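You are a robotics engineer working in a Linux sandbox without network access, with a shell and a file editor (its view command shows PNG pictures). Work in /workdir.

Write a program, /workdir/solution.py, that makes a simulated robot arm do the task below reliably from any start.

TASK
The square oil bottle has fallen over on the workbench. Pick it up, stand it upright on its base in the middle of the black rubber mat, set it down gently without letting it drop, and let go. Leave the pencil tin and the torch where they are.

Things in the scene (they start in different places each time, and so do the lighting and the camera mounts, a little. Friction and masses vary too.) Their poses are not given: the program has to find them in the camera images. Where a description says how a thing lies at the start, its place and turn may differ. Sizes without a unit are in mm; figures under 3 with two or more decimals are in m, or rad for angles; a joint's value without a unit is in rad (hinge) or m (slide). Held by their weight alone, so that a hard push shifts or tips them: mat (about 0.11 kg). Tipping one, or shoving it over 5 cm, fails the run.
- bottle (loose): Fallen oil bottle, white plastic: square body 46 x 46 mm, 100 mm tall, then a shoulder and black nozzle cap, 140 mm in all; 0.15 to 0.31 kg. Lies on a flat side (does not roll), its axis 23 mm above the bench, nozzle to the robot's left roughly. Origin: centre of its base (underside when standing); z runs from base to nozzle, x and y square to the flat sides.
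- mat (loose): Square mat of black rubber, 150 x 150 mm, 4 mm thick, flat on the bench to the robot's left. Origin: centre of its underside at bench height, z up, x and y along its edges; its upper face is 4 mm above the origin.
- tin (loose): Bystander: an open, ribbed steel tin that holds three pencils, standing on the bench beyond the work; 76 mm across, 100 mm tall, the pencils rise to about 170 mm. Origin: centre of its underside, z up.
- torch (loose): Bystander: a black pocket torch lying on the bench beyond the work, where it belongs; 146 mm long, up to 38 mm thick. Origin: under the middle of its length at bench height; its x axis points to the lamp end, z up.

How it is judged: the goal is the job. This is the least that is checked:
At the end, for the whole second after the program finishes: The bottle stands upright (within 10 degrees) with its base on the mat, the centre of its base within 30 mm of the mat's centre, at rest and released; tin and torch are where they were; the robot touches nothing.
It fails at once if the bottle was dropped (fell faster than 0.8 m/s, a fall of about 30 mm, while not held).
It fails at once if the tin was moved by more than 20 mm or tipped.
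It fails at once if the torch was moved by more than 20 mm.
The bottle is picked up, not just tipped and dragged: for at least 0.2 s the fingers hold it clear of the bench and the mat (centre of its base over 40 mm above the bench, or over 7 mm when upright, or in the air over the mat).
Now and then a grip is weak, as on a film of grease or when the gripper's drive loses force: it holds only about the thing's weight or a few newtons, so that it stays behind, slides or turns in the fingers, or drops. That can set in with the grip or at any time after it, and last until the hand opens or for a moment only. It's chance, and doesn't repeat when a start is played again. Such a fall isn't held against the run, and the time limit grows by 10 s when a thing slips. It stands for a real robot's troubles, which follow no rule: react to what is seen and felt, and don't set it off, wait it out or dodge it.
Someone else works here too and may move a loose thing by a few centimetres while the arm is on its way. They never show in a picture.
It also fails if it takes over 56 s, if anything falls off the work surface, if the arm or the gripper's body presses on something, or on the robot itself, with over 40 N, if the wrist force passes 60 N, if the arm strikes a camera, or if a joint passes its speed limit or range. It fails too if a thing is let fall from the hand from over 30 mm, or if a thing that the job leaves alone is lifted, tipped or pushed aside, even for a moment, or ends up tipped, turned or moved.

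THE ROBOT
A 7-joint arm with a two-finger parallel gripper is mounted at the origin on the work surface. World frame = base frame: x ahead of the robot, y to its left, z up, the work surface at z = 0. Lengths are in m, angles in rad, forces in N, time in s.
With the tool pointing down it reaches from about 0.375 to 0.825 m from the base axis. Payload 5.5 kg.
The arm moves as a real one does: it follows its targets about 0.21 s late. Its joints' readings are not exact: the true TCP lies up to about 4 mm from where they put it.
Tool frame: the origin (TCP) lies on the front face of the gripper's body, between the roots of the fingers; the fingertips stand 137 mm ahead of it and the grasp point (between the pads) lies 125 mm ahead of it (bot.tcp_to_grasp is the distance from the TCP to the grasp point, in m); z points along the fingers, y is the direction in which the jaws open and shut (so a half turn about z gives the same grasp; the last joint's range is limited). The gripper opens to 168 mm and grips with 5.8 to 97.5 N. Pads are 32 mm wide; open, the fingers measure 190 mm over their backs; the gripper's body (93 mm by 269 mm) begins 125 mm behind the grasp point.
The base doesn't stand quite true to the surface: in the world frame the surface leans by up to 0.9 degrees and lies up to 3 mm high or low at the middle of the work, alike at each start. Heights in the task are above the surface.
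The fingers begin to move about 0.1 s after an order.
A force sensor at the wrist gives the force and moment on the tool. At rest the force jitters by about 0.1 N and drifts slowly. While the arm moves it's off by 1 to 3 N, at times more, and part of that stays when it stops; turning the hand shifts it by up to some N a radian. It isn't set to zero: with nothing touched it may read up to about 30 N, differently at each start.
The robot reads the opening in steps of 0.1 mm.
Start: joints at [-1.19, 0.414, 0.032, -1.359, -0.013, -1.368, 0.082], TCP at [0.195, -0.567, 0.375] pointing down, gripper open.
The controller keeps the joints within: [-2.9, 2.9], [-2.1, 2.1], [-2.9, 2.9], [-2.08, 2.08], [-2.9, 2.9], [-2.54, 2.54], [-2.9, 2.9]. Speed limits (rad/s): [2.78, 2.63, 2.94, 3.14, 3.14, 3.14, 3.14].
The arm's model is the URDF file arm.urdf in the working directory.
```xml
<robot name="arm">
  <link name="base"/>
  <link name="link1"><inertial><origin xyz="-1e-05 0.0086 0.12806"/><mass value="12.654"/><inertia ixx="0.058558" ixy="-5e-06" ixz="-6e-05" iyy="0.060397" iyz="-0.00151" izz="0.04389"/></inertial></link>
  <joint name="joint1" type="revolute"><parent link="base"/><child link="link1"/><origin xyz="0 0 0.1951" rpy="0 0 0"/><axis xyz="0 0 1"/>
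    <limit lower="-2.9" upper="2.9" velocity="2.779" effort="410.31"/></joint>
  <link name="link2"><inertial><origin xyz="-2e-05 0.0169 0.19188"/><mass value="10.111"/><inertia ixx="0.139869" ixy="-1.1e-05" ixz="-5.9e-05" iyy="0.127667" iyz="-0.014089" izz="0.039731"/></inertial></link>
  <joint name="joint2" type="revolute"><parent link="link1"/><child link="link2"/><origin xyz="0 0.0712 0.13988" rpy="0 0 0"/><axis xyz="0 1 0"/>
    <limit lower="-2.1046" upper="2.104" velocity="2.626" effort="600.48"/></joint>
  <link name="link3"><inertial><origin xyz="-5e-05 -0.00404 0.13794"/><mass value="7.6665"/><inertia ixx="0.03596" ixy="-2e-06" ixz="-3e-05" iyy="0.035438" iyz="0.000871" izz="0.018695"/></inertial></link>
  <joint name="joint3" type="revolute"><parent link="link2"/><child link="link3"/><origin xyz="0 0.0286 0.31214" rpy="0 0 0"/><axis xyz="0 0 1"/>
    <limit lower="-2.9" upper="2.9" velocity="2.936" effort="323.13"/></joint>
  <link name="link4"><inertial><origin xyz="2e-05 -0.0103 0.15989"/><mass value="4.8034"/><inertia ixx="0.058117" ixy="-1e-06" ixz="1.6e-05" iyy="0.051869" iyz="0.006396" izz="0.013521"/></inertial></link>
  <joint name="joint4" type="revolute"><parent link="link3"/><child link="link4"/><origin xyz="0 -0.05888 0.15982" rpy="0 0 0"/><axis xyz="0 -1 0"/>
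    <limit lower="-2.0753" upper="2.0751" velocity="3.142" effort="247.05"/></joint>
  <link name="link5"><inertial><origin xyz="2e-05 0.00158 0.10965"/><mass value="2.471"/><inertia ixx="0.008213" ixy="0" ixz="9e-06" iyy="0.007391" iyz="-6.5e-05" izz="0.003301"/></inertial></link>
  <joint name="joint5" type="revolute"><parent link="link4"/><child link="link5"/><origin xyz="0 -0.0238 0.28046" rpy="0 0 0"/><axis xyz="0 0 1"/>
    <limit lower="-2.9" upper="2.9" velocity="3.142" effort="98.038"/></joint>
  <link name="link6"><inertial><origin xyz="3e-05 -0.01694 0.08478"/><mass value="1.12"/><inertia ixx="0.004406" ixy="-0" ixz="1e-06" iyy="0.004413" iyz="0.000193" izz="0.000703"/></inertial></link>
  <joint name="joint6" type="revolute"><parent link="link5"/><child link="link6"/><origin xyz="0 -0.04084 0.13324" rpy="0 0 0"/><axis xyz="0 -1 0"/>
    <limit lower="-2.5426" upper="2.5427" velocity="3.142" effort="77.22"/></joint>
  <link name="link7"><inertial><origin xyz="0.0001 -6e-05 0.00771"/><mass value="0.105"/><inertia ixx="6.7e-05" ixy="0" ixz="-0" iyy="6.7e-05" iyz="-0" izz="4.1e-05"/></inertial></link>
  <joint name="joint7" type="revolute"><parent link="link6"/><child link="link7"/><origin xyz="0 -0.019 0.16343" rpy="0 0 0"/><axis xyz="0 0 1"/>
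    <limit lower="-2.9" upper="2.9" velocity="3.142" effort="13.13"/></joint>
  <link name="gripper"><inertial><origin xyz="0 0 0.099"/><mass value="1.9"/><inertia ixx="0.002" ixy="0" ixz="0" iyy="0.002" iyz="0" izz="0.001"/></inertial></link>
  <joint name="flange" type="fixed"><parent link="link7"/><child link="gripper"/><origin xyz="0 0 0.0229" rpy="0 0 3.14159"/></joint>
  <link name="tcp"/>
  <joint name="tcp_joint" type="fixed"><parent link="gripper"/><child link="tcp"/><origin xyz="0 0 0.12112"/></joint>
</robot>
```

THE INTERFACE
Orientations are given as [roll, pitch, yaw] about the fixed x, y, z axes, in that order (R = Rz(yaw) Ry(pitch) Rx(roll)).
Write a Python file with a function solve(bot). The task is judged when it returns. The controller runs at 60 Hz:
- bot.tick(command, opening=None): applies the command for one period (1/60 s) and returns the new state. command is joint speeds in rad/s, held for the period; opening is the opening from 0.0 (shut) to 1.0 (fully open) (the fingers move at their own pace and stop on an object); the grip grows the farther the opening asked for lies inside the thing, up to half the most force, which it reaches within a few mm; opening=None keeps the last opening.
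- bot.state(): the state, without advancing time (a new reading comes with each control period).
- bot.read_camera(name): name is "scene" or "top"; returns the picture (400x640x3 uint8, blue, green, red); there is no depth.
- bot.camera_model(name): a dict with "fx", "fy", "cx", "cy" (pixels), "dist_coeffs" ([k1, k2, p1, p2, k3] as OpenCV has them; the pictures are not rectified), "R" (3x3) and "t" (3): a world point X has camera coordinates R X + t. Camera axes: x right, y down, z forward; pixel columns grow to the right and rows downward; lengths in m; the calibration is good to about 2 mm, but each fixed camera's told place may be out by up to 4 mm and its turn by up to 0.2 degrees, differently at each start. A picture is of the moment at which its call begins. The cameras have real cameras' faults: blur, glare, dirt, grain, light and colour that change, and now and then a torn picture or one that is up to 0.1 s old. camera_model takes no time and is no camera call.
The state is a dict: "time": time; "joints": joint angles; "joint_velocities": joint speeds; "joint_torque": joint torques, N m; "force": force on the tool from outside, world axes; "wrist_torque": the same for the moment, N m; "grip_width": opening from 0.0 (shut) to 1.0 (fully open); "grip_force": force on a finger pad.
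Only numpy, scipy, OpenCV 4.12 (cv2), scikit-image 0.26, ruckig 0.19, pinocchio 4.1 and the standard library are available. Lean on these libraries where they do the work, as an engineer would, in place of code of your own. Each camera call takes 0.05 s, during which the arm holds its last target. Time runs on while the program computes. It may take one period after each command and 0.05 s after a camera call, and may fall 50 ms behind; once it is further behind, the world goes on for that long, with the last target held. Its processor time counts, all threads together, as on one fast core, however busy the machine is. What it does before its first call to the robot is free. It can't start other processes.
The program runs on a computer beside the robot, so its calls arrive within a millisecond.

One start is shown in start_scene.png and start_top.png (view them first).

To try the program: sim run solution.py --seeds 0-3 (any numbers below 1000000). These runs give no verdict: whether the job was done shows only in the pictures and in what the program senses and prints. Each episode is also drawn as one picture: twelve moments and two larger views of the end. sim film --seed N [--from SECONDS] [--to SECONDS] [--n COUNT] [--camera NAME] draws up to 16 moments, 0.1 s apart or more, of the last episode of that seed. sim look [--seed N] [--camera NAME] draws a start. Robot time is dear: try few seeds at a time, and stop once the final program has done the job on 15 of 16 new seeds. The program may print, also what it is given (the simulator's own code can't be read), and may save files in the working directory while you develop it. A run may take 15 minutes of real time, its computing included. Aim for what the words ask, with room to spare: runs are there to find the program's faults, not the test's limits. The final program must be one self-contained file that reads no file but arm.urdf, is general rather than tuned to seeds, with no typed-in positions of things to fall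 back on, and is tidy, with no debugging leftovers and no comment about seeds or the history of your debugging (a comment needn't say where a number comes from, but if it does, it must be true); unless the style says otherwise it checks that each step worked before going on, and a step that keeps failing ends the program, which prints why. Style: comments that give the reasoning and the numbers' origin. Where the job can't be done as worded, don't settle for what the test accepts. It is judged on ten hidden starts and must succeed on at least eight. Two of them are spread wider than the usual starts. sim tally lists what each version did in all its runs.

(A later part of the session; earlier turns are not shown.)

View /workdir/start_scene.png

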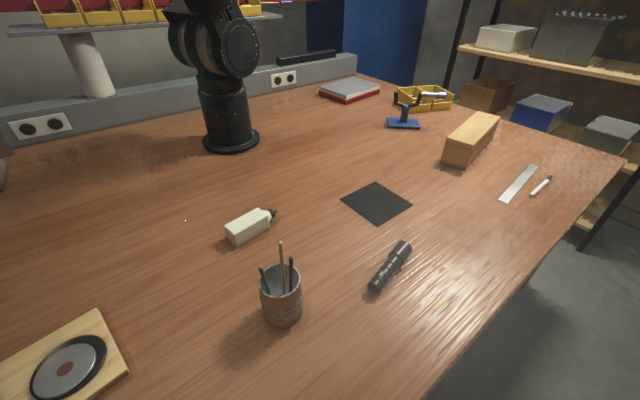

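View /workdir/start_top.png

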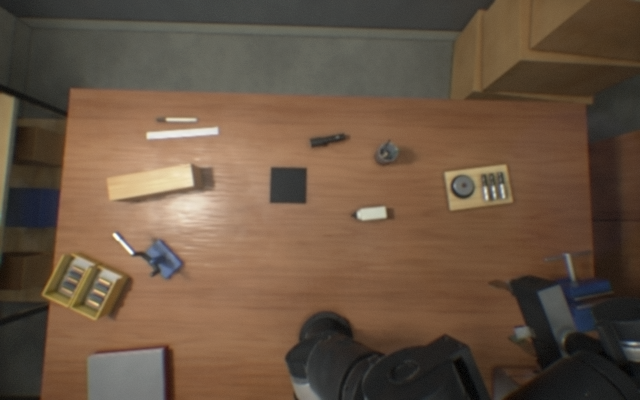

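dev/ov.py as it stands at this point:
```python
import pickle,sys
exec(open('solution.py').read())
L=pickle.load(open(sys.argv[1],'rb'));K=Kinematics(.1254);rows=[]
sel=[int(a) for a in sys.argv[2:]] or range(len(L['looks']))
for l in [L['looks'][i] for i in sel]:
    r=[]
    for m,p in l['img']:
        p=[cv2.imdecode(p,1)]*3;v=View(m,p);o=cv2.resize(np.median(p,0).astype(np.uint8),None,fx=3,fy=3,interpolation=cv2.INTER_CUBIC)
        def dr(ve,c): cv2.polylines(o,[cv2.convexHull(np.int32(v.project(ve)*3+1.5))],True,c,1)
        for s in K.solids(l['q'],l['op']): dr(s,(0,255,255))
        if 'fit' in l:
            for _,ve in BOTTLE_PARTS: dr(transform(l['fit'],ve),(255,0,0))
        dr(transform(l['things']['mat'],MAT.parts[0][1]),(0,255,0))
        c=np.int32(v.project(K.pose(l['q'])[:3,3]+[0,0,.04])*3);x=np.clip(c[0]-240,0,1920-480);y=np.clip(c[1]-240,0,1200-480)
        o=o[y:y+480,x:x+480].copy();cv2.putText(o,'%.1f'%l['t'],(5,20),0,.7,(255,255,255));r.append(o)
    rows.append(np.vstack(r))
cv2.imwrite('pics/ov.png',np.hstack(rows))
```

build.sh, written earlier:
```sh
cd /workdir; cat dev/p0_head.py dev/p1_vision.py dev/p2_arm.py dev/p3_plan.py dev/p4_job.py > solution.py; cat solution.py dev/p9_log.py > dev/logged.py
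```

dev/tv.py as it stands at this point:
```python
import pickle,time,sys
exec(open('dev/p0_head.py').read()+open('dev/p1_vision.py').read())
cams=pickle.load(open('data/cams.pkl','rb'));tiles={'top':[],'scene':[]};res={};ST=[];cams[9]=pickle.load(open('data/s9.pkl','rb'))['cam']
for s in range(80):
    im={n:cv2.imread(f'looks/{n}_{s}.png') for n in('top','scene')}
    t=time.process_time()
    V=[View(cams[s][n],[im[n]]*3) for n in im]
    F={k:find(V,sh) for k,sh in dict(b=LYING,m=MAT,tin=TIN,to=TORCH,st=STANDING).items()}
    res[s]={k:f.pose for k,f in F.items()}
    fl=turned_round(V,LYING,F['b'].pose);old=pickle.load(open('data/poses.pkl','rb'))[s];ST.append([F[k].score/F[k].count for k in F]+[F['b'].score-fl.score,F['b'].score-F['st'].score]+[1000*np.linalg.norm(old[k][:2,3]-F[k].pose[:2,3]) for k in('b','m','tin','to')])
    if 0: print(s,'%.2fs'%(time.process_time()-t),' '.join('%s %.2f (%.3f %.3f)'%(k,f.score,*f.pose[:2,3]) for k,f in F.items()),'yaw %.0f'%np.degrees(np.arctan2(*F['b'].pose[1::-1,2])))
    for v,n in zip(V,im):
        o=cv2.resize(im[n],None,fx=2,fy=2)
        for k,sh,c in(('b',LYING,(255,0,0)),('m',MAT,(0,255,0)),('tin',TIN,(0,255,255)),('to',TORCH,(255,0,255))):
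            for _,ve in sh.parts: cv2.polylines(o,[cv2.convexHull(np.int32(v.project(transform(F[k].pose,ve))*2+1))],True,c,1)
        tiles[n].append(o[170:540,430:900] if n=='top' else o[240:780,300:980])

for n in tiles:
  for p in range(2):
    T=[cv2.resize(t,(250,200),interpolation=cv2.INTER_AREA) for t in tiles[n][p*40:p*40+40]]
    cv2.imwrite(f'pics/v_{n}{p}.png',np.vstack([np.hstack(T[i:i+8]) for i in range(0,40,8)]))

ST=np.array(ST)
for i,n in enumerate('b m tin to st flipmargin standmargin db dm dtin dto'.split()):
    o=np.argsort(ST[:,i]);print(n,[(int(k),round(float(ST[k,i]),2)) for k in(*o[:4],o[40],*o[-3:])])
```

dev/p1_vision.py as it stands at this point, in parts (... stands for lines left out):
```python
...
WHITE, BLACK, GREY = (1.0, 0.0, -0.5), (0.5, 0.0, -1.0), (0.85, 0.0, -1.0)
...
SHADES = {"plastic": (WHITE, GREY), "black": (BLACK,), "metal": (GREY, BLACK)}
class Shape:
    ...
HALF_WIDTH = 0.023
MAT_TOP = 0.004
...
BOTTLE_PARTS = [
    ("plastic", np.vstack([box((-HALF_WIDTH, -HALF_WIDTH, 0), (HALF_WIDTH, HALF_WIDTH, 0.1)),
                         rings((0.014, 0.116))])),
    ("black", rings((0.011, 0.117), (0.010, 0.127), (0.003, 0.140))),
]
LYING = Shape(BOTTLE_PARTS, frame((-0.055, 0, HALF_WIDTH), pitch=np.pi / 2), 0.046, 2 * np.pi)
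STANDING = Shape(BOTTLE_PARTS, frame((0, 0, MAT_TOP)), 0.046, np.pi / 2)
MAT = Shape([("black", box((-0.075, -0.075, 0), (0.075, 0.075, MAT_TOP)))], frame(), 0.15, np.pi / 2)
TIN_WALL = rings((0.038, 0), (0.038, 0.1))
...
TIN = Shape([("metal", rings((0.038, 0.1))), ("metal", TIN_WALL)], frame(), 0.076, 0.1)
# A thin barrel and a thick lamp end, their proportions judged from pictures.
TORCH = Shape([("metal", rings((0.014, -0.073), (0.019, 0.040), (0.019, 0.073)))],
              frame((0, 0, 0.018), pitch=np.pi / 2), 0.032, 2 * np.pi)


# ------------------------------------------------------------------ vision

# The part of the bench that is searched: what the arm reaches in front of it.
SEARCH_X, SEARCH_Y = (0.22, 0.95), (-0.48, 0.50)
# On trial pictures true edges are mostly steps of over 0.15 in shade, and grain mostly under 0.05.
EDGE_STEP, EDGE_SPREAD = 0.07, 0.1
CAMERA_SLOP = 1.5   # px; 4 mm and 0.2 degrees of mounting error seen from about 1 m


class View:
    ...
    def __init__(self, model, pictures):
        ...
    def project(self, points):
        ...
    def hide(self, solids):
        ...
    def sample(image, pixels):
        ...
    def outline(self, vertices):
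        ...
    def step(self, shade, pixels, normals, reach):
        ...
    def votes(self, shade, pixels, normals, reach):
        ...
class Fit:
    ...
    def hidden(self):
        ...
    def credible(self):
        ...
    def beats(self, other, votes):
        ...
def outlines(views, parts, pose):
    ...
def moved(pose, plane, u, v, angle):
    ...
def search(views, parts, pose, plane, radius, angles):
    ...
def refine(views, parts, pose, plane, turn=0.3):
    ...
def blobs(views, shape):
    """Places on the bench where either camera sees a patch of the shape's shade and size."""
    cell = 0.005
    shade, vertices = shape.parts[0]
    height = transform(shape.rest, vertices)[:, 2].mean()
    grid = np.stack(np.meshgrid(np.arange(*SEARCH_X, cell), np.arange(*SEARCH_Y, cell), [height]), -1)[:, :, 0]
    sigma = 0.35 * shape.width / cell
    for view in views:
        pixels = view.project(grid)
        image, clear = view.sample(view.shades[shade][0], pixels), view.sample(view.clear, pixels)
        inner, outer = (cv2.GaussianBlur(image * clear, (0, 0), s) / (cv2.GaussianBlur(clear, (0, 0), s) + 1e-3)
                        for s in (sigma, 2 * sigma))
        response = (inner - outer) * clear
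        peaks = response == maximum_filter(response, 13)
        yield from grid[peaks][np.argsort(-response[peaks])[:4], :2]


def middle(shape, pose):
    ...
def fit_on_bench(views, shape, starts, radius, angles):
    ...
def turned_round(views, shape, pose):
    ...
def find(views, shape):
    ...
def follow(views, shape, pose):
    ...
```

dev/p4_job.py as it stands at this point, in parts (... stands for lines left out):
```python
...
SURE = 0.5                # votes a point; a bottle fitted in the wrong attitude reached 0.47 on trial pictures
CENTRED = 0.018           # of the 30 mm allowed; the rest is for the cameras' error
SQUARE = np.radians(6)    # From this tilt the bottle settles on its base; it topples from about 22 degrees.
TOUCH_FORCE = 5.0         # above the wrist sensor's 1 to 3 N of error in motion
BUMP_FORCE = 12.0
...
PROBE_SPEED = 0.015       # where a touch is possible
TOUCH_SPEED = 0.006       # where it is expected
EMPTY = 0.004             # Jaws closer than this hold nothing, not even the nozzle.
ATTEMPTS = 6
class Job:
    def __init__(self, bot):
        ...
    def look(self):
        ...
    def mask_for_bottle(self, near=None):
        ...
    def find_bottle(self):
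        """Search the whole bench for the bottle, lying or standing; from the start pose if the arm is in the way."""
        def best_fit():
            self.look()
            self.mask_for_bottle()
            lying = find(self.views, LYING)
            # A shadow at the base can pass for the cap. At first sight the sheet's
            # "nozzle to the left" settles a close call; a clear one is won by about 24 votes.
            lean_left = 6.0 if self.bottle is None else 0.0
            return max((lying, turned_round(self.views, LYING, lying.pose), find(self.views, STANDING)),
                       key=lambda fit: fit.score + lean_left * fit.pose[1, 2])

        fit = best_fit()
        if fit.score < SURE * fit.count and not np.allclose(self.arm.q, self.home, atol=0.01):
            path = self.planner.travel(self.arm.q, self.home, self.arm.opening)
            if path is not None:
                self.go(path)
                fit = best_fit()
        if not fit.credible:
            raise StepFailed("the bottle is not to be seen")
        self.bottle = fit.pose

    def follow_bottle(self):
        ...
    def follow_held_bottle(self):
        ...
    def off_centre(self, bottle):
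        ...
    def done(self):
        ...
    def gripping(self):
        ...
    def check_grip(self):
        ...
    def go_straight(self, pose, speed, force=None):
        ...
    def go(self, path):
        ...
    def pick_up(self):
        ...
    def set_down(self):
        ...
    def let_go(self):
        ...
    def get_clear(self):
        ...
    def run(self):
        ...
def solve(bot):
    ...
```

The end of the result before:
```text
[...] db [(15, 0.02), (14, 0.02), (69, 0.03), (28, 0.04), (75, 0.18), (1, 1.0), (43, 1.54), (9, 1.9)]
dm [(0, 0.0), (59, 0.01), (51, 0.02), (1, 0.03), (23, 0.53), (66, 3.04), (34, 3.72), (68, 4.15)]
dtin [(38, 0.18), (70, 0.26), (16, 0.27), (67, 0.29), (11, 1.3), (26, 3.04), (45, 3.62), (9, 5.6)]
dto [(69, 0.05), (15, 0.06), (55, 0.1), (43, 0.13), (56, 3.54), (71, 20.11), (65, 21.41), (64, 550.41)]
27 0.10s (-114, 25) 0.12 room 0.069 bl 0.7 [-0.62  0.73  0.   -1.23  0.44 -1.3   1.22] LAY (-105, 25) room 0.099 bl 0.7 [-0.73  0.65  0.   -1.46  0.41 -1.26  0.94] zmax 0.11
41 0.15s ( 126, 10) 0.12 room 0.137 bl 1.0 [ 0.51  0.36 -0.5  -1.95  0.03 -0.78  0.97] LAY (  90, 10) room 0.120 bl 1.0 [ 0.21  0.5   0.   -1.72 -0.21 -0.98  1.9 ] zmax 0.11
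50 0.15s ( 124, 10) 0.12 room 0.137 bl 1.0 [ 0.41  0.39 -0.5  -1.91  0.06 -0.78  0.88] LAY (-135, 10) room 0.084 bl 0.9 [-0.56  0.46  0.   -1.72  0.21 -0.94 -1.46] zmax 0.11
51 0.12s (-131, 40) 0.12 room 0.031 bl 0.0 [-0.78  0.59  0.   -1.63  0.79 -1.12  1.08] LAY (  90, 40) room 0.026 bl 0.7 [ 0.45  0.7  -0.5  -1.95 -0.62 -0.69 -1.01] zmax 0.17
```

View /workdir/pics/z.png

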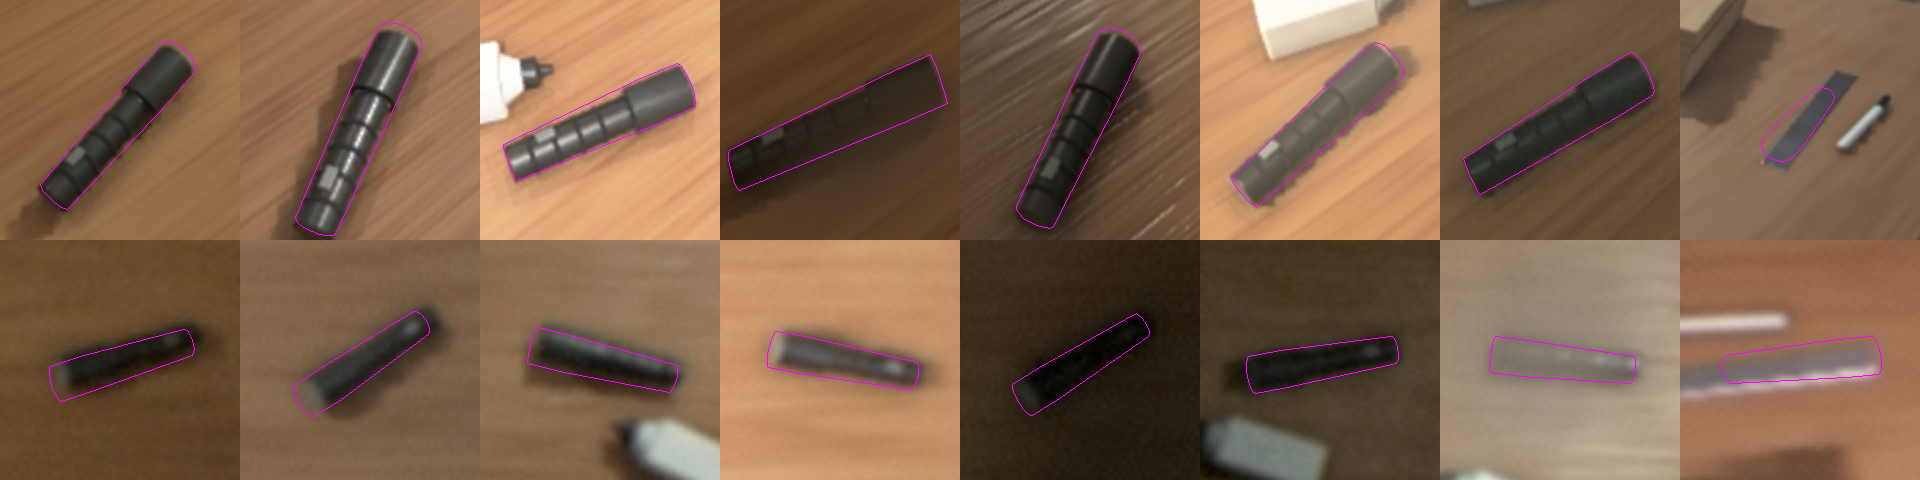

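```bash
cd /workdir; python - <<'E'
s=open('dev/p1_vision.py').read()
s=s.replace('''# The part of the bench that is searched: what the arm reaches in front of it.
SEARCH_X, SEARCH_Y = (0.22, 0.95), (-0.48, 0.50)''','''# The part of the bench that is searched: in front of the arm, out to a little beyond its reach.
SEARCH_X, SEARCH_Y, SEARCH_RADIUS = (0.22, 0.95), (-0.48, 0.50), 0.92''')
s=s.replace("peaks = response == maximum_filter(response, 13)","peaks = (response == maximum_filter(response, 13)) & (np.linalg.norm(grid, axis=2) < SEARCH_RADIUS)")
open('dev/p1_vision.py','w').write(s)
E
sh dev/build.sh; export OMP_NUM_THREADS=1; python dev/tv.py | tail -4; rm -f data/r_1799226541182.pkl; sim run dev/logged.py --seeds 9,65,102,103
```

```text
db [(15, 0.02), (14, 0.02), (69, 0.03), (28, 0.04), (75, 0.18), (1, 1.0), (43, 1.54), (9, 1.9)]
dm [(0, 0.0), (59, 0.01), (51, 0.02), (1, 0.03), (23, 0.53), (66, 3.04), (34, 3.72), (68, 4.15)]
dtin [(38, 0.18), (70, 0.26), (16, 0.27), (67, 0.29), (11, 1.3), (26, 3.04), (45, 3.62), (9, 5.6)]
dto [(69, 0.05), (15, 0.06), (55, 0.1), (43, 0.13), (56, 3.54), (71, 20.11), (65, 21.41), (64, 26.25)]
seed 9: ran (25.92 s, 1.74 s of it while the program computed)
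  peaks (forces smoothed over 0.04 s; joint_speed as a share of its limit): {'wrist_N': 21.29, 'joint_speed': 0.47}; upsets: ['bottle was moved 22 mm at 2.7 s']
  printed:
    0.8 find_bottle [ 0.632 -0.07   0.023] [-0.791  0.611  0.   ] mat [0.581 0.354] 93/98/98 64/96/96 79/103/103 57/74/74
    4.2 follow_bottle [ 0.612 -0.08   0.023] [-0.794  0.608  0.   ] mat [0.58  0.355] 92/98/98 91/98/98 59/95/95 59/95/95 80/103/103 80/103/103 50/59/73 49/60/73
    5.6 follow_bottle [ 0.612 -0.08   0.023] [-0.798  0.603  0.   ] mat [0.581 0.355] 93/98/98 92/98/98 64/95/95 59/94/94 79/103/103 79/103/103 51/61/73 51/61/73
    8.1 follow_bottle [ 0.612 -0.08   0.023] [-0.796  0.605  0.   ] mat [0.58  0.355] 90/98/98 89/98/98 62/95/95 56/95/95 78/103/103 78/103/103 47/54/73 46/54/73
    8.7 grip 0.0459 48.7
    13.3 held [0.051 0.    0.034] ang -65.0 seen -65.0 base [0.58  0.355 0.059] mat [0.581 0.353] 62/70/98 62/71/98 55/94/94 48/94/94 79/103/103 79/103/103 18/50/84 15/44/76 grip 48.7
    17.8 touch at speed 0.006 z 0.0069
    18.2 held [0.051 0.    0.034] ang -65.0 seen -65.0 base [0.582 0.352 0.007] mat [0.582 0.35 ] 53/59/98 53/59/98 49/95/95 44/94/94 78/103/103 78/103/103 15/42/73 14/44/73 grip 48.8
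    18.8 grip 0.0899 0.0
    24.6 find_bottle [0.58  0.349 0.004] [0. 0. 1.] mat [0.581 0.354] 73/90/98 73/90/98 62/95/95 56/94/94 78/103/103 78/103/103 83/98/98 83/98/98 65/95/95 61/95/95 77/103/103 77/103/103 20/72/72
    Done: the bottle stands 5 mm from the mat's centre.
    weak ticks 3 [[12.3, 29.6], [12.3, 23.0], [12.3, 20.3]]
    data/r_1799226928021.pkl
seed 65: ran (22.36 s, 1.46 s of it while the program computed)
  peaks (forces smoothed over 0.04 s; joint_speed as a share of its limit): {'wrist_N': 9.44, 'joint_speed': 0.54}; upsets: ['bottle was moved 23 mm at 2.3 s']
  printed:
    0.8 find_bottle [ 0.577 -0.255  0.023] [0.284 0.959 0.   ] mat [0.577 0.201] 102/106/106 79/99/99 81/94/94 85/95/95
    3.7 follow_bottle [ 0.592 -0.237  0.023] [0.285 0.959 0.   ] mat [0.576 0.197] 30/32/106 30/32/106 52/66/98 52/66/98 83/88/94 83/88/94 64/69/94
    5.1 follow_bottle [ 0.592 -0.237  0.023] [0.29  0.957 0.   ] mat [0.576 0.197] 22/23/106 22/23/106 52/66/98 52/66/98 86/91/94 86/91/94 65/72/94 65/72/94
    7.6 follow_bottle [ 0.593 -0.238  0.023] [0.264 0.965 0.   ] mat [0.579 0.196] 47/50/106 47/50/106 44/66/98 44/66/98 74/83/94 74/83/94 24/28/94 24/28/94
    7.9 grip 0.0462 48.1
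    12.7 held [ 0.024 -0.     0.027] ang -55.0 seen -55.0 base [0.579 0.196 0.059] mat [0.577 0.203] 86/90/106 86/90/106 81/98/98 81/98/98 89/94/94 89/94/94 55/65/78 55/65/78 grip 48.1
    17.9 touch at speed 0.006 z 0.0027
    18.3 held [ 0.024 -0.     0.027] ang -55.0 seen -55.0 base [0.577 0.203 0.003] mat [0.578 0.203] 80/86/106 80/86/106 81/98/98 81/98/98 90/94/94 90/94/94 49/52/74 48/52/74 grip 48.0
    18.9 grip 0.0899 0.0
    21.1 find_bottle [0.575 0.209 0.004] [0. 0. 1.] mat [0.578 0.202] 91/106/106 91/106/106 82/98/98 82/98/98 89/94/94 89/94/94 67/71/73
    Done: the bottle stands 8 mm from the mat's centre.
    weak ticks 0 []
    data/r_1799226926890.pkl
seed 102: ran (22.64 s, 1.34 s of it while the program computed)
  peaks (forces smoothed over 0.04 s; joint_speed as a share of its limit): {'wrist_N': 16.06, 'joint_speed': 0.54}; upsets: ['bottle was moved 26 mm at 2.2 s']
  printed:
    0.8 find_bottle [ 0.568 -0.252  0.023] [0.193 0.981 0.   ] mat [0.455 0.258] 93/96/96 88/117/117 69/71/71 86/91/91
    3.9 follow_bottle [ 0.544 -0.244  0.023] [0.192 0.981 0.   ] mat [0.455 0.258] 0/0/99 0/0/96 88/117/117 88/117/117 42/42/71 42/42/71 84/86/89 83/87/90
    5.3 follow_bottle [ 0.543 -0.244  0.023] [0.193 0.981 0.   ] mat [0.455 0.258] 0/0/97 0/2/96 88/117/117 88/117/117 42/42/71 42/42/71 85/89/89 85/89/89
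    7.7 follow_bottle [ 0.545 -0.244  0.023] [0.203 0.979 0.   ] mat [0.455 0.258] 18/18/96 18/18/96 88/117/117 88/117/117 60/60/71 60/59/71 51/52/90 51/52/90
    8.3 grip 0.0459 48.7
    12.7 held [ 0.036 -0.     0.049] ang -45.0 seen -45.0 base [0.454 0.258 0.059] mat [0.454 0.26 ] 81/85/96 81/85/96 88/117/117 88/117/117 69/71/71 69/71/71 40/59/71 40/60/71 grip 48.6
    18.3 touch at speed 0.006 z 0.0006
    18.6 held [ 0.036 -0.     0.049] ang -45.0 seen -45.0 base [0.454 0.26  0.001] mat [0.455 0.259] 77/81/96 77/82/96 88/117/117 88/117/117 69/71/71 69/71/71 38/56/67 38/54/66 grip 48.7
    19.2 grip 0.0899 0.0
    21.3 find_bottle [0.449 0.263 0.004] [0. 0. 1.] mat [0.455 0.258] 82/95/96 82/95/96 89/117/117 89/117/117 69/71/71 69/71/71 64/66/66
    Done: the bottle stands 8 mm from the mat's centre.
    weak ticks 0 []
    data/r_1799226928316.pkl
seed 103: ran (38.81 s, 2.31 s of it while the program computed)
  peaks (forces smoothed over 0.04 s; joint_speed as a share of its limit): {'wrist_N': 16.65, 'joint_speed': 0.54}; upsets: ['bottle was moved 18 mm at 1.8 s']
  printed:
    0.8 find_bottle [ 0.407 -0.33   0.023] [-0.371  0.928  0.   ] mat [0.549 0.085] 106/109/109 53/114/114 73/81/81 76/87/87
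    3.5 follow_bottle [ 0.403 -0.35   0.023] [-0.365  0.931  0.   ] mat [0.549 0.085] 106/109/109 106/109/109 38/114/114 38/114/114 70/81/81 70/81/81 43/54/89
    4.9 follow_bottle [ 0.403 -0.35   0.023] [-0.368  0.93   0.   ] mat [0.549 0.085] 106/109/109 106/109/109 44/114/114 38/114/114 72/81/81 69/81/81 41/57/89 41/57/89
    7.4 follow_bottle [ 0.405 -0.349  0.023] [-0.355  0.935  0.   ] mat [0.549 0.085] 106/109/109 105/109/109 40/114/114 35/114/114 71/81/81 68/81/81 28/31/89 28/31/89
    8.0 grip 0.0459 48.7
    11.8 held [0.058 0.    0.019] ang -80.0 seen -80.0 base [ 0.534 -0.226  0.078] mat [0.549 0.086] 105/109/109 106/109/109 39/114/114 35/114/114 71/81/81 68/81/81 17/46/93 16/45/92 grip 48.7
    16.6 touch at speed 0.006 z 0.0012
    17.0 held [0.058 0.    0.019] ang -80.0 seen -80.0 base [ 0.534 -0.226  0.024] mat [0.549 0.085] 105/109/109 106/109/109 41/114/114 36/114/114 71/81/81 68/81/81 18/41/89 18/41/89 grip 48.7
    17.6 grip 0.0899 0.0
    19.8 find_bottle [ 0.531 -0.222  0.023] [-0.709 -0.706  0.   ] mat [0.549 0.086] 106/109/109 106/109/109 40/114/114 35/114/114 72/81/81 69/81/81 51/74/88
    21.8 follow_bottle [ 0.532 -0.222  0.023] [-0.708 -0.706  0.   ] mat [0.549 0.085] 106/109/109 106/109/109 60/113/113 73/81/81 70/81/81 63/88/88 63/88/88
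    24.3 follow_bottle [ 0.531 -0.222  0.023] [-0.694 -0.72   0.   ] mat [0.549 0.085] 106/109/109 106/109/109 51/114/114 51/114/114 72/81/81 69/81/81 49/72/89 49/72/89
    24.9 grip 0.0460 48.4
    29.5 held [ 0.036 -0.     0.049] ang -45.0 seen -45.0 base [0.549 0.085 0.059] mat [0.55  0.086] 91/95/109 91/95/109 64/114/114 57/113/113 72/81/81 69/81/81 30/56/77 30/56/77 grip 48.4
    34.4 touch at speed 0.006 z 0.0046
    34.8 held [ 0.036 -0.     0.049] ang -45.0 seen -45.0 base [0.55  0.086 0.005] mat [0.55  0.086] 86/90/109 86/89/109 65/114/114 72/81/81 70/81/81 39/52/71 39/52/71 grip 48.3
    35.3 grip 0.0899 0.0
    37.5 find_bottle [0.546 0.09  0.004] [0. 0. 1.] mat [0.55  0.085] 92/107/109 92/107/109 63/113/113 63/113/113 72/81/81 70/81/81 55/71/71
    Done: the bottle stands 6 mm from the mat's centre.
    weak ticks 0 []
    data/r_1799226939930.pkl
seed 9 drawn, picture: /workdir/pics/film_18_9.png
seed 65 drawn, picture: /workdir/pics/film_18_65.png
seed 102 drawn, picture: /workdir/pics/film_18_102.png
seed 103 drawn, picture: /workdir/pics/film_18_103.png
4 run
```

```bash
cd /workdir; python dev/ov.py data/r_1799226928021.pkl 4 5 6 7; sim run dev/logged.py --seeds 104-109 | cut -c1-260 | sed -E 's/(mat \[[^]]*\]).* ([-0-9]+\/[0-9]+\/[0-9]+ [-0-9]+\/[0-9]+\/[0-9]+)/\1 \2/'
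```

View /workdir/pics/ov.png

```text
seed 104: ran (21.52 s, 1.23 s of it while the program computed)
  peaks (forces smoothed over 0.04 s; joint_speed as a share of its limit): {'wrist_N': 11.28, 'joint_speed': 0.54}
  printed:
    0.8 find_bottle [ 0.543 -0.209  0.023] [0.283 0.959 0.   ] mat [0.427 0.344] 84/93/93 81/89/89
    3.8 follow_bottle [ 0.543 -0.209  0.023] [0.284 0.959 0.   ] mat [0.427 0.344] 80/89/89 80/89/89
    6.2 follow_bottle [ 0.544 -0.209  0.023] [0.292 0.956 0.   ] mat [0.427 0.344] 46/50/89 46/50/89
    6.8 grip 0.0459 48.6
    11.4 held [ 0.036 -0.     0.049] ang -45.0 seen -45.0 base [0.426 0.344 0.059] mat [0.425 0.349] 47/52/74 46/51/73 grip 48.6
    17.1 touch at speed 0.006 z 0.0001
    17.5 held [ 0.036 -0.     0.049] ang -45.0 seen -45.0 base [0.425 0.349 0.   ] mat [0.426 0.348] 40/49/70 42/48/68 grip 48.6
    18.0 grip 0.0899 0.0
    20.2 find_bottle [0.422 0.352 0.004] [0. 0. 1.] mat [0.426 0.347] 84/93/93 66/70/70
    Done: the bottle stands 7 mm from the mat's centre.
    weak ticks 0 []
    data/r_1799226976247.pkl
seed 105: ran (22.23 s, 1.33 s of it while the program computed)
  peaks (forces smoothed over 0.04 s; joint_speed as a share of its limit): {'wrist_N': 3.82, 'joint_speed': 0.54}; upsets: ['bottle was moved 29 mm at 2.4 s']
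  printed:
    0.8 find_bottle [ 0.537 -0.035  0.023] [-0.082  0.997  0.   ] mat [0.493 0.213] 71/75/75 70/75/75
    4.0 follow_bottle [ 0.559 -0.017  0.023] [-0.083  0.997  0.   ] mat [0.491 0.215] 63/73/73 59/74/74
    5.5 follow_bottle [ 0.559 -0.016  0.023] [-0.083  0.997  0.   ] mat [0.492 0.214] 64/73/73 64/73/73
    7.9 follow_bottle [ 0.559 -0.016  0.023] [-0.07   0.998  0.   ] mat [0.492 0.214] 53/59/74 53/59/74
    8.5 grip 0.0459 48.5
    13.0 held [ 0.036 -0.     0.049] ang -45.0 seen -45.0 base [0.492 0.214 0.059] mat [0.493 0.214] 34/60/70 31/61/72 grip 35.0
    17.8 touch at speed 0.006 z 0.0047
    18.2 held [ 0.036 -0.     0.049] ang -45.0 seen -45.0 base [0.493 0.214 0.005] mat [0.493 0.214] 37/50/68 32/51/69 grip 35.0
    18.8 grip 0.0899 0.0
    20.9 find_bottle [0.491 0.217 0.004] [0. 0. 1.] mat [0.493 0.213] 71/75/75 60/69/69
    Done: the bottle stands 5 mm from the mat's centre.
    weak ticks 534 [[8.6, 37.9], [9.7, 35.0], [10.8, 35.0], [11.9, 35.0], [13.4, 35.0], [14.5, 35.0], [15.6, 35.0], [16.7, 35.0], [18.2, 35.0]]
    data/r_1799226978099.pkl
seed 106: ran (21.03 s, 1.23 s of it while the program computed)
  peaks (forces smoothed over 0.04 s; joint_speed as a share of its limit): {'wrist_N': 15.04, 'joint_speed': 0.54}
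  printed:
    0.8 find_bottle [ 0.404 -0.299  0.023] [0.26  0.966 0.   ] mat [0.492 0.061] 76/101/101 86/89/89
    3.9 follow_bottle [ 0.404 -0.299  0.023] [0.263 0.965 0.   ] mat [0.487 0.064] 86/89/89 86/89/89
    6.3 follow_bottle [ 0.405 -0.299  0.023] [0.28 0.96 0.  ] mat [0.488 0.062] 45/46/89 45/46/89
    6.9 grip 0.0459 48.6
    11.2 held [0.036 0.    0.049] ang -45.0 seen -45.0 base [0.488 0.062 0.059] mat [0.492 0.061] 44/56/75 43/56/75 grip 48.6
    16.6 touch at speed 0.006 z 0.0016
    17.0 held [0.036 0.    0.049] ang -45.0 seen -45.0 base [0.492 0.061 0.002] mat [0.492 0.061] 47/53/71 44/54/70 grip 48.6
    17.6 grip 0.0899 0.0
    19.7 find_bottle [0.487 0.065 0.004] [0. 0. 1.] mat [0.492 0.061] 78/101/101 63/70/70
    Done: the bottle stands 7 mm from the mat's centre.
    weak ticks 0 []
    data/r_1799226973888.pkl
seed 107: ran (21.69 s, 1.27 s of it while the program computed)
  peaks (forces smoothed over 0.04 s; joint_speed as a share of its limit): {'wrist_N': 12.34, 'joint_speed': 0.54}
  printed:
    0.8 find_bottle [ 0.478 -0.079  0.023] [-0.472  0.881  0.   ] mat [0.484 0.201] 76/94/94 55/69/69
    4.5 follow_bottle [ 0.478 -0.079  0.023] [-0.477  0.879  0.   ] mat [0.481 0.202] 50/63/69 50/63/69
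    6.9 follow_bottle [ 0.479 -0.079  0.023] [-0.471  0.882  0.   ] mat [0.481 0.201] 38/52/69 38/52/69
    7.5 grip 0.0459 48.7
    11.4 held [ 0.051 -0.     0.034] ang -65.0 seen -65.0 base [0.481 0.201 0.059] mat [0.482 0.203] 45/62/72 46/65/74 grip 48.7
    17.2 touch at speed 0.006 z -0.0014
    17.7 held [ 0.051 -0.     0.034] ang -65.0 seen -65.0 base [ 0.483  0.204 -0.001] mat [0.483 0.203] 44/59/67 42/59/67 grip 48.7
    18.2 grip 0.0899 0.0
    20.4 find_bottle [0.484 0.201 0.004] [0. 0. 1.] mat [0.483 0.203] 73/94/94 56/69/69
    Done: the bottle stands 2 mm from the mat's centre.
    weak ticks 1 [[7.4, 38.7]]
    data/r_1799226974317.pkl
seed 108: ran (23.02 s, 1.39 s of it while the program computed)
  peaks (forces smoothed over 0.04 s; joint_speed as a share of its limit): {'wrist_N': 15.14, 'joint_speed': 0.54}; upsets: ['bottle was moved 27 mm at 2.2 s']
  printed:
    0.8 find_bottle [ 0.4   -0.131  0.023] [0.421 0.907 0.   ] mat [0.607 0.122] 66/82/82 78/82/82
    4.0 follow_bottle [ 0.385 -0.152  0.023] [0.419 0.908 0.   ] mat [0.603 0.126] 66/82/82 79/83/83
    5.5 follow_bottle [ 0.385 -0.153  0.023] [0.417 0.909 0.   ] mat [0.604 0.126] 78/83/83 78/83/83
    7.9 follow_bottle [ 0.386 -0.153  0.023] [0.418 0.908 0.   ] mat [0.606 0.123] 48/50/83 48/50/83
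    8.5 grip 0.0459 48.6
    13.1 held [ 0.036 -0.     0.049] ang -45.0 seen -45.0 base [0.606 0.123 0.059] mat [0.607 0.121] 50/59/80 50/60/80 grip 48.6
    18.6 touch at speed 0.006 z 0.0013
    19.0 held [ 0.036 -0.     0.049] ang -45.0 seen -45.0 base [0.608 0.121 0.001] mat [0.608 0.121] 49/57/76 45/56/75 grip 48.6
    19.6 grip 0.0899 0.0
    21.7 find_bottle [0.604 0.123 0.004] [0. 0. 1.] mat [0.608 0.121] 66/82/82 66/75/75
    Done: the bottle stands 4 mm from the mat's centre.
    weak ticks 0 []
    data/r_1799226995580.pkl
seed 109: ran (21.23 s, 1.17 s of it while the program computed)
  peaks (forces smoothed over 0.04 s; joint_speed as a share of its limit): {'wrist_N': 10.69, 'joint_speed': 0.54}
  printed:
    0.8 find_bottle [ 0.571 -0.227  0.023] [0.449 0.894 0.   ] mat [0.648 0.211] 71/91/91 84/92/92
    3.7 follow_bottle [ 0.571 -0.227  0.023] [0.442 0.897 0.   ] mat [0.648 0.207] 63/69/92 63/69/92
    6.1 follow_bottle [ 0.573 -0.227  0.023] [0.411 0.912 0.   ] mat [0.648 0.207] 30/34/92 30/34/92
    6.6 grip 0.0460 48.5
    11.7 held [ 0.051 -0.     0.034] ang -65.0 seen -65.0 base [0.648 0.207 0.059] mat [0.648 0.211] 49/66/80 49/66/80 grip 48.5
    16.9 touch at speed 0.006 z 0.0030
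    17.2 held [ 0.051 -0.     0.034] ang -65.0 seen -65.0 base [0.649 0.211 0.003] mat [0.649 0.212] 54/62/75 53/61/74 grip 48.5
    17.8 grip 0.0899 0.0
    19.9 find_bottle [0.646 0.214 0.004] [0. 0. 1.] mat [0.649 0.211] 75/91/91 67/74/74
    Done: the bottle stands 4 mm from the mat's centre.
    weak ticks 0 []
    data/r_1799226994509.pkl
seed 104 drawn, picture: /workdir/pics/film_24_104.png
seed 105 drawn, picture: /workdir/pics/film_24_105.png
seed 106 drawn, picture: /workdir/pics/film_24_106.png
seed 107 drawn, picture: /workdir/pics/film_24_107.png
seed 108 drawn, picture: /workdir/pics/film_24_108.png
seed 109 drawn, picture: /workdir/pics/film_24_109.png
6 run
```

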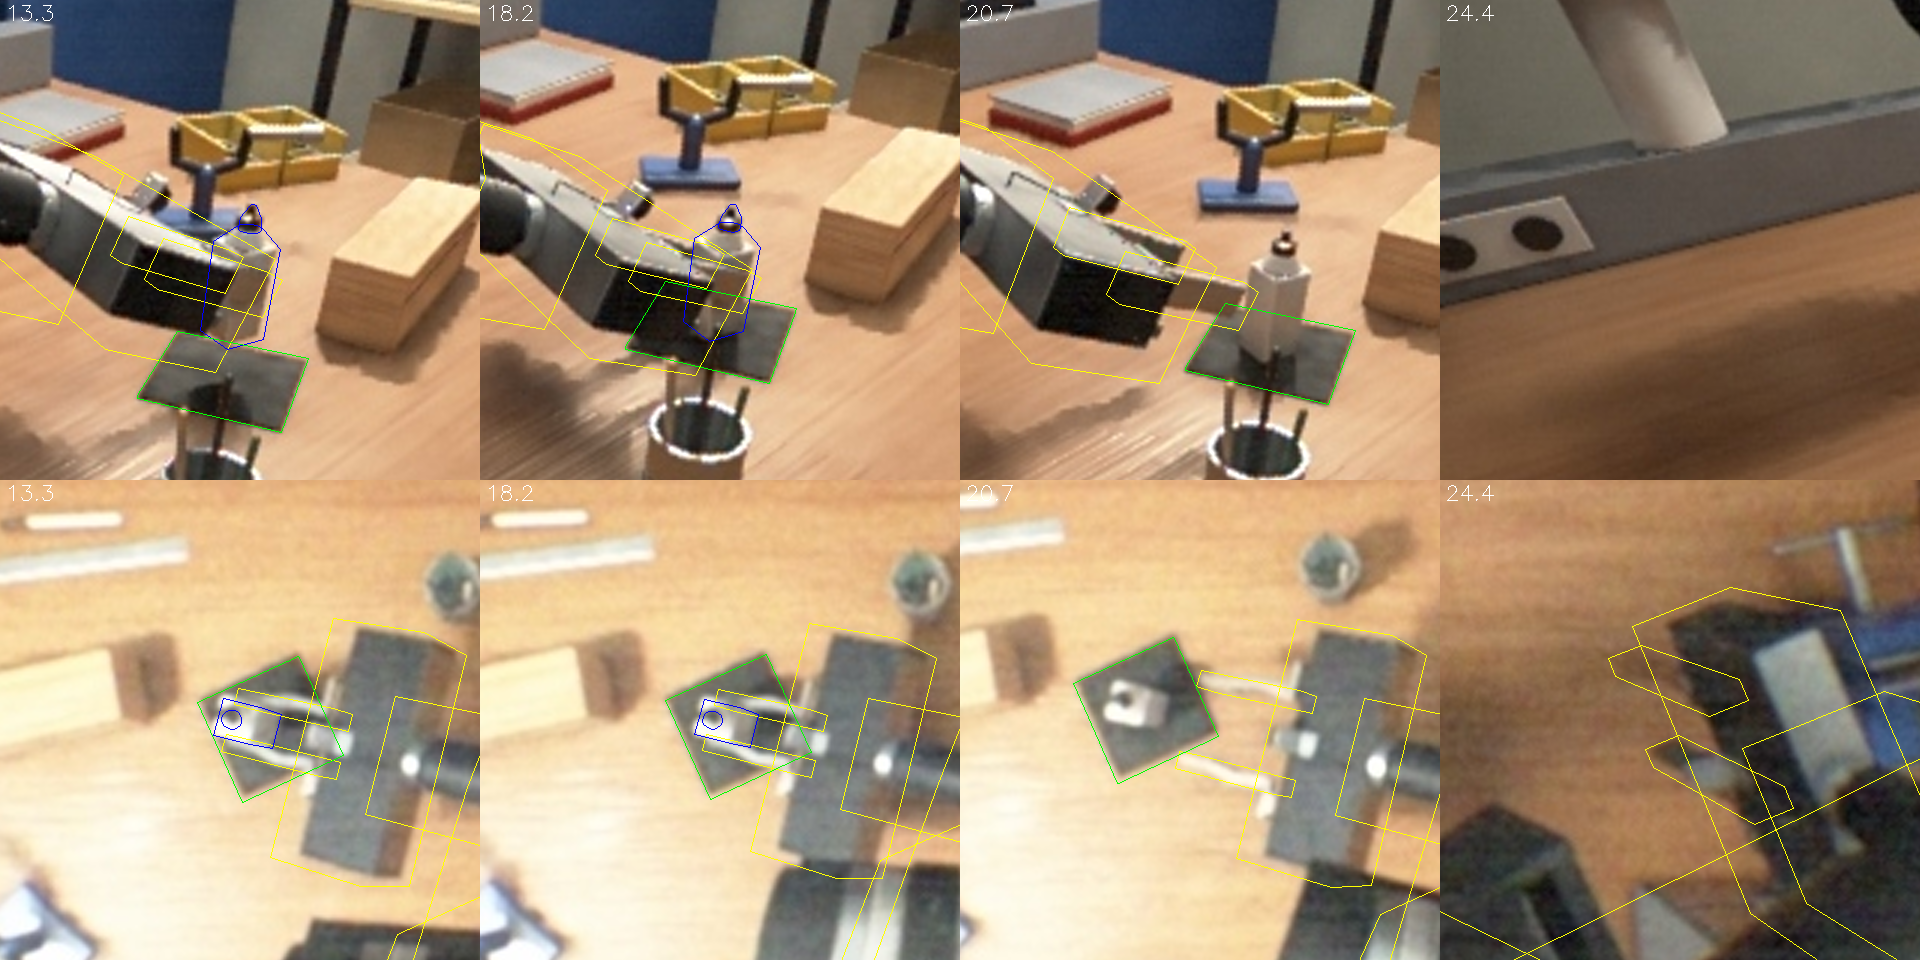

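```bash
cd /workdir; python - <<'E'
s=open('dev/p4_job.py').read()
s=s.replace("self.planner.travel(self.arm.q, self.home, self.arm.opening)","self.planner.travel(self.arm.q, self.home, self.arm.opening, bottle=fit.pose)")
open('dev/p4_job.py','w').write(s)
E
sh dev/build.sh
cat > dev/inj.py <<'E'

_tick=Arm.tick;ST={'t0':None,'n':0}
def tick(self,target,opening=None):
    t=self.state['time']
    if ST['t0'] is None and self.state['grip_force']>20: ST['t0']=t
    if ST['t0'] and MODE in('behind','drop'):
        a,b={'behind':(.25,1.0),'drop':(3.0,3.25)}[MODE]
        if a<t-ST['t0']<b and ST['n']<2: opening=.048;ST['n']=1
        elif ST['n']==1: opening=0.;ST['n']=2;print('injected',t)
    _tick(self,target,opening)
Arm.tick=tick
_sd=Job.set_down
def sd(self):
    if ST['n']==0 and MODE=='turn':
        ST['n']=2;self.held=moved(self.held,frame(roll=np.pi/2),.008,.008,-.45)
    _sd(self)
Job.set_down=sd
_lk=Job.look
def lk(self):
    _lk(self)
    if MODE=='off' and self.held is not None and ST['n']<2:
        ST['n']+=1;self.things['mat']=frame((.035,-.025,0))@self.things['mat'];self.planner.mat=self.things['mat']
Job.look=lk
E
i=110; for m in behind drop turn off; do (cat dev/logged.py; echo "MODE='$m'"; cat dev/inj.py) > dev/inj_$m.py; echo == $m; sim run dev/inj_$m.py --seeds $i | cut -c1-260 | sed -E 's/(mat \[[^]]*\]).* ([-0-9]+\/[0-9]+\/[0-9]+ [-0-9]+\/[0-9]+\/[0-9]+)/\1 \2/'; i=$((i+1)); done
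```

```text
== behind
seed 110: ran (45.63 s, 2.56 s of it while the program computed)
  peaks (forces smoothed over 0.04 s; joint_speed as a share of its limit): {'wrist_N': 18.64, 'joint_speed': 0.53}
  printed:
    0.8 find_bottle [ 0.633 -0.181  0.023] [-0.315  0.949  0.   ] mat [0.486 0.275] 89/96/96 82/86/86
    3.7 follow_bottle [ 0.635 -0.181  0.023] [-0.322  0.947  0.   ] mat [0.486 0.274] 59/64/86 59/64/86
    6.2 follow_bottle [ 0.636 -0.181  0.023] [-0.325  0.946  0.   ] mat [0.486 0.271] 36/43/86 36/43/86
    6.7 grip 0.0459 48.7
    injected 7.6333
    At 8.1 s: the jaws are 1 mm apart, not on the bottle's flat sides.
    9.8 find_bottle [ 0.632 -0.182  0.023] [-0.354  0.935  0.   ] mat [0.485 0.275] 62/66/96 62/69/86
    11.4 follow_bottle [ 0.633 -0.182  0.023] [-0.36   0.933  0.   ] mat [0.485 0.274] 58/64/86 58/64/86
    13.8 follow_bottle [ 0.633 -0.182  0.023] [-0.355  0.935  0.   ] mat [0.486 0.272] 35/42/86 35/42/86
    14.4 grip 0.0459 48.7
    17.7 held [ 0.061  0.    -0.002] ang -100.0 seen -100.0 base [ 0.449 -0.311  0.078] mat [0.485 0.275] 50/63/103 50/63/103 grip 48.7
    22.1 touch at speed 0.006 z 0.0033
    22.5 held [ 0.061  0.    -0.002] ang -100.0 seen -100.0 base [ 0.449 -0.311  0.026] mat [0.485 0.275] 42/51/98 41/51/98 grip 48.7
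    23.1 grip 0.0899 0.0
    25.3 find_bottle [ 0.437 -0.309  0.023] [0.724 0.689 0.   ] mat [0.485 0.276] 89/96/96 76/84/97
    27.5 follow_bottle [ 0.44  -0.311  0.023] [0.702 0.712 0.   ] mat [0.484 0.272] 75/85/98 75/85/98
    29.9 follow_bottle [ 0.442 -0.311  0.023] [0.701 0.713 0.   ] mat [0.485 0.273] 35/36/98 35/36/98
    30.5 grip 0.0460 48.3
    35.5 held [0.036 0.    0.049] ang -45.0 seen -45.0 base [0.485 0.273 0.059] mat [0.485 0.277] 45/52/73 45/52/73 grip 48.3
    41.2 touch at speed 0.006 z -0.0006
    41.6 held [0.036 0.    0.049] ang -45.0 seen -45.0 base [ 0.485  0.278 -0.001] mat [0.485 0.277] 44/51/70 44/50/70 grip 48.3
    42.2 grip 0.0899 0.0
    44.3 find_bottle [0.48  0.281 0.004] [0. 0. 1.] mat [0.486 0.276] 89/96/96 65/70/70
    Done: the bottle stands 8 mm from the mat's centre.
    weak ticks 7 [[6.6, 39.7], [7.8, 0.0], [7.8, 0.0], [7.8, 0.0], [10.2, 0.0], [10.3, 0.0], [14.3, 37.7]]
    data/r_1799227060184.pkl
seed 110 drawn, picture: /workdir/pics/film_25_110.png
1 run
== drop
seed 111: ran (34.33 s, 1.77 s of it while the program computed)
  peaks (forces smoothed over 0.04 s; joint_speed as a share of its limit): {'wrist_N': 11.22, 'joint_speed': 0.54}
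  printed:
    0.8 find_bottle [ 0.576 -0.214  0.023] [-0.514  0.858  0.   ] mat [0.561 0.254] 85/93/93 80/84/84
    4.1 follow_bottle [ 0.576 -0.214  0.023] [-0.517  0.856  0.   ] mat [0.559 0.254] 66/67/84 66/67/84
    6.5 follow_bottle [ 0.576 -0.214  0.023] [-0.517  0.856  0.   ] mat [0.559 0.255] 57/60/84 57/60/84
    7.1 grip 0.0460 48.4
    injected 10.2583
    At 10.8 s: the jaws are 1 mm apart, not on the bottle's flat sides.
    12.4 find_bottle [0.578 0.344 0.023] [-0.046  0.999  0.   ] mat [0.557 0.257] 85/93/93 63/65/65
    15.2 follow_bottle [0.579 0.344 0.023] [-0.046  0.999  0.   ] mat [0.557 0.256] 63/66/66 63/66/66
    17.6 follow_bottle [0.579 0.343 0.023] [-0.06   0.998  0.   ] mat [0.557 0.256] 57/58/65 57/58/65
    18.2 grip 0.0459 48.6
    23.1 held [-0.051  0.     0.034] ang 65.0 seen 65.0 base [0.557 0.256 0.059] mat [0.557 0.256] 48/63/75 48/63/75 grip 48.6
    29.9 touch at speed 0.006 z -0.0068
    30.3 held [-0.051  0.     0.034] ang 65.0 seen 65.0 base [ 0.557  0.256 -0.007] mat [0.557 0.255] 48/58/69 44/57/70 grip 48.7
    30.9 grip 0.0899 0.0
    33.0 find_bottle [0.557 0.252 0.004] [0. 0. 1.] mat [0.558 0.255] 83/92/92 64/69/71
    Done: the bottle stands 3 mm from the mat's centre.
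    weak ticks 5 [[10.4, 0.0], [10.4, 0.0], [10.4, 0.0], [12.8, 0.0], [12.8, 0.0]]
    data/r_1799227087159.pkl
seed 111 drawn, picture: /workdir/pics/film_26_111.png
1 run
== turn
seed 112: ran (41.62 s, 2.12 s of it while the program computed)
  peaks (forces smoothed over 0.04 s; joint_speed as a share of its limit): {'wrist_N': 13.43, 'joint_speed': 0.53}
  printed:
    0.8 find_bottle [ 0.505 -0.186  0.023] [0.811 0.585 0.   ] mat [0.493 0.201] 70/74/74 81/89/89
    3.4 follow_bottle [ 0.505 -0.186  0.023] [0.811 0.586 0.   ] mat [0.493 0.201] 80/89/89 80/89/89
    5.9 follow_bottle [ 0.505 -0.188  0.023] [0.807 0.591 0.   ] mat [0.492 0.202] 66/68/89 66/68/89
    6.5 grip 0.0459 48.6
    11.3 held [ 0.05   0.    -0.036] ang -131.0 seen -131.0 base [ 0.506 -0.213  0.066] mat [0.492 0.197] 71/74/74 60/62/101 grip 48.6
    13.5 held [ 0.05   0.    -0.036] ang -131.0 seen -131.0 base [0.59  0.052 0.078] mat [0.492 0.197] 48/51/87 48/51/87 grip 48.6
    18.3 touch at speed 0.006 z 0.0015
    18.7 held [ 0.05   0.    -0.036] ang -131.0 seen -131.0 base [0.59  0.052 0.025] mat [0.492 0.197] 43/48/84 43/48/84 grip 48.6
    19.2 grip 0.0899 0.0
    21.4 find_bottle [0.587 0.051 0.023] [-0.514 -0.858  0.   ] mat [0.495 0.201] 47/51/74 80/84/84
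    24.1 follow_bottle [0.587 0.051 0.023] [-0.506 -0.863  0.   ] mat [0.493 0.2  ] 72/83/84 72/83/84
    26.6 follow_bottle [0.587 0.05  0.023] [-0.499 -0.867  0.   ] mat [0.492 0.202] 46/47/84 46/47/84
    27.1 grip 0.0459 48.6
    31.5 held [0.036 0.    0.049] ang -45.0 seen -45.0 base [0.492 0.202 0.059] mat [0.492 0.202] 47/53/73 47/55/74 grip 48.6
    37.2 touch at speed 0.006 z 0.0001
    37.6 held [0.036 0.    0.049] ang -45.0 seen -45.0 base [0.493 0.203 0.   ] mat [0.493 0.202] 43/51/69 43/51/69 grip 48.5
    38.1 grip 0.0899 0.0
    40.3 find_bottle [0.491 0.205 0.004] [0. 0. 1.] mat [0.493 0.201] 70/74/74 64/70/70
    Done: the bottle stands 4 mm from the mat's centre.
    weak ticks 0 []
    data/r_1799227123393.pkl
seed 112 drawn, picture: /workdir/pics/film_27_112.png
1 run
== off
seed 113: ran (30.77 s, 1.72 s of it while the program computed)
  peaks (forces smoothed over 0.04 s; joint_speed as a share of its limit): {'wrist_N': 9.08, 'joint_speed': 0.47}
  printed:
    0.8 find_bottle [ 0.571 -0.3    0.023] [-0.44   0.898  0.   ] mat [0.598 0.193] 70/75/75 41/89/89
    4.1 follow_bottle [ 0.571 -0.299  0.023] [-0.447  0.895  0.   ] mat [0.598 0.194] 30/78/89 30/78/89
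    6.5 follow_bottle [ 0.571 -0.299  0.023] [-0.453  0.892  0.   ] mat [0.598 0.194] 16/56/89 16/56/89
    7.1 grip 0.0459 48.6
    11.6 held [0.044 0.    0.042] ang -55.0 seen -55.0 base [0.598 0.194 0.059] mat [0.634 0.169] 48/63/75 47/64/76 grip 48.6
    13.0 held [0.044 0.    0.042] ang -55.0 seen -55.0 base [0.634 0.169 0.059] mat [0.636 0.168] 48/65/78 43/65/78 grip 48.6
    17.9 touch at speed 0.006 z 0.0049
    18.3 held [0.044 0.    0.042] ang -55.0 seen -55.0 base [0.637 0.168 0.005] mat [0.601 0.193] 33/53/72 33/53/72 grip 48.6
    20.0 held [0.044 0.    0.042] ang -55.0 seen -55.0 base [0.636 0.168 0.06 ] mat [0.601 0.194] 46/66/78 41/66/78 grip 48.6
    21.4 held [0.044 0.    0.042] ang -55.0 seen -55.0 base [0.601 0.194 0.059] mat [0.599 0.194] 48/64/76 45/64/76 grip 48.6
    26.4 touch at speed 0.006 z 0.0045
    26.8 held [0.044 0.    0.042] ang -55.0 seen -55.0 base [0.599 0.194 0.005] mat [0.599 0.194] 40/51/71 39/52/72 grip 48.6
    27.3 grip 0.0899 0.0
    29.5 find_bottle [0.595 0.199 0.004] [0. 0. 1.] mat [0.599 0.193] 69/74/74 60/71/71
    Done: the bottle stands 7 mm from the mat's centre.
    weak ticks 0 []
    data/r_1799227153669.pkl
seed 113 drawn, picture: /workdir/pics/film_28_113.png
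1 run
```

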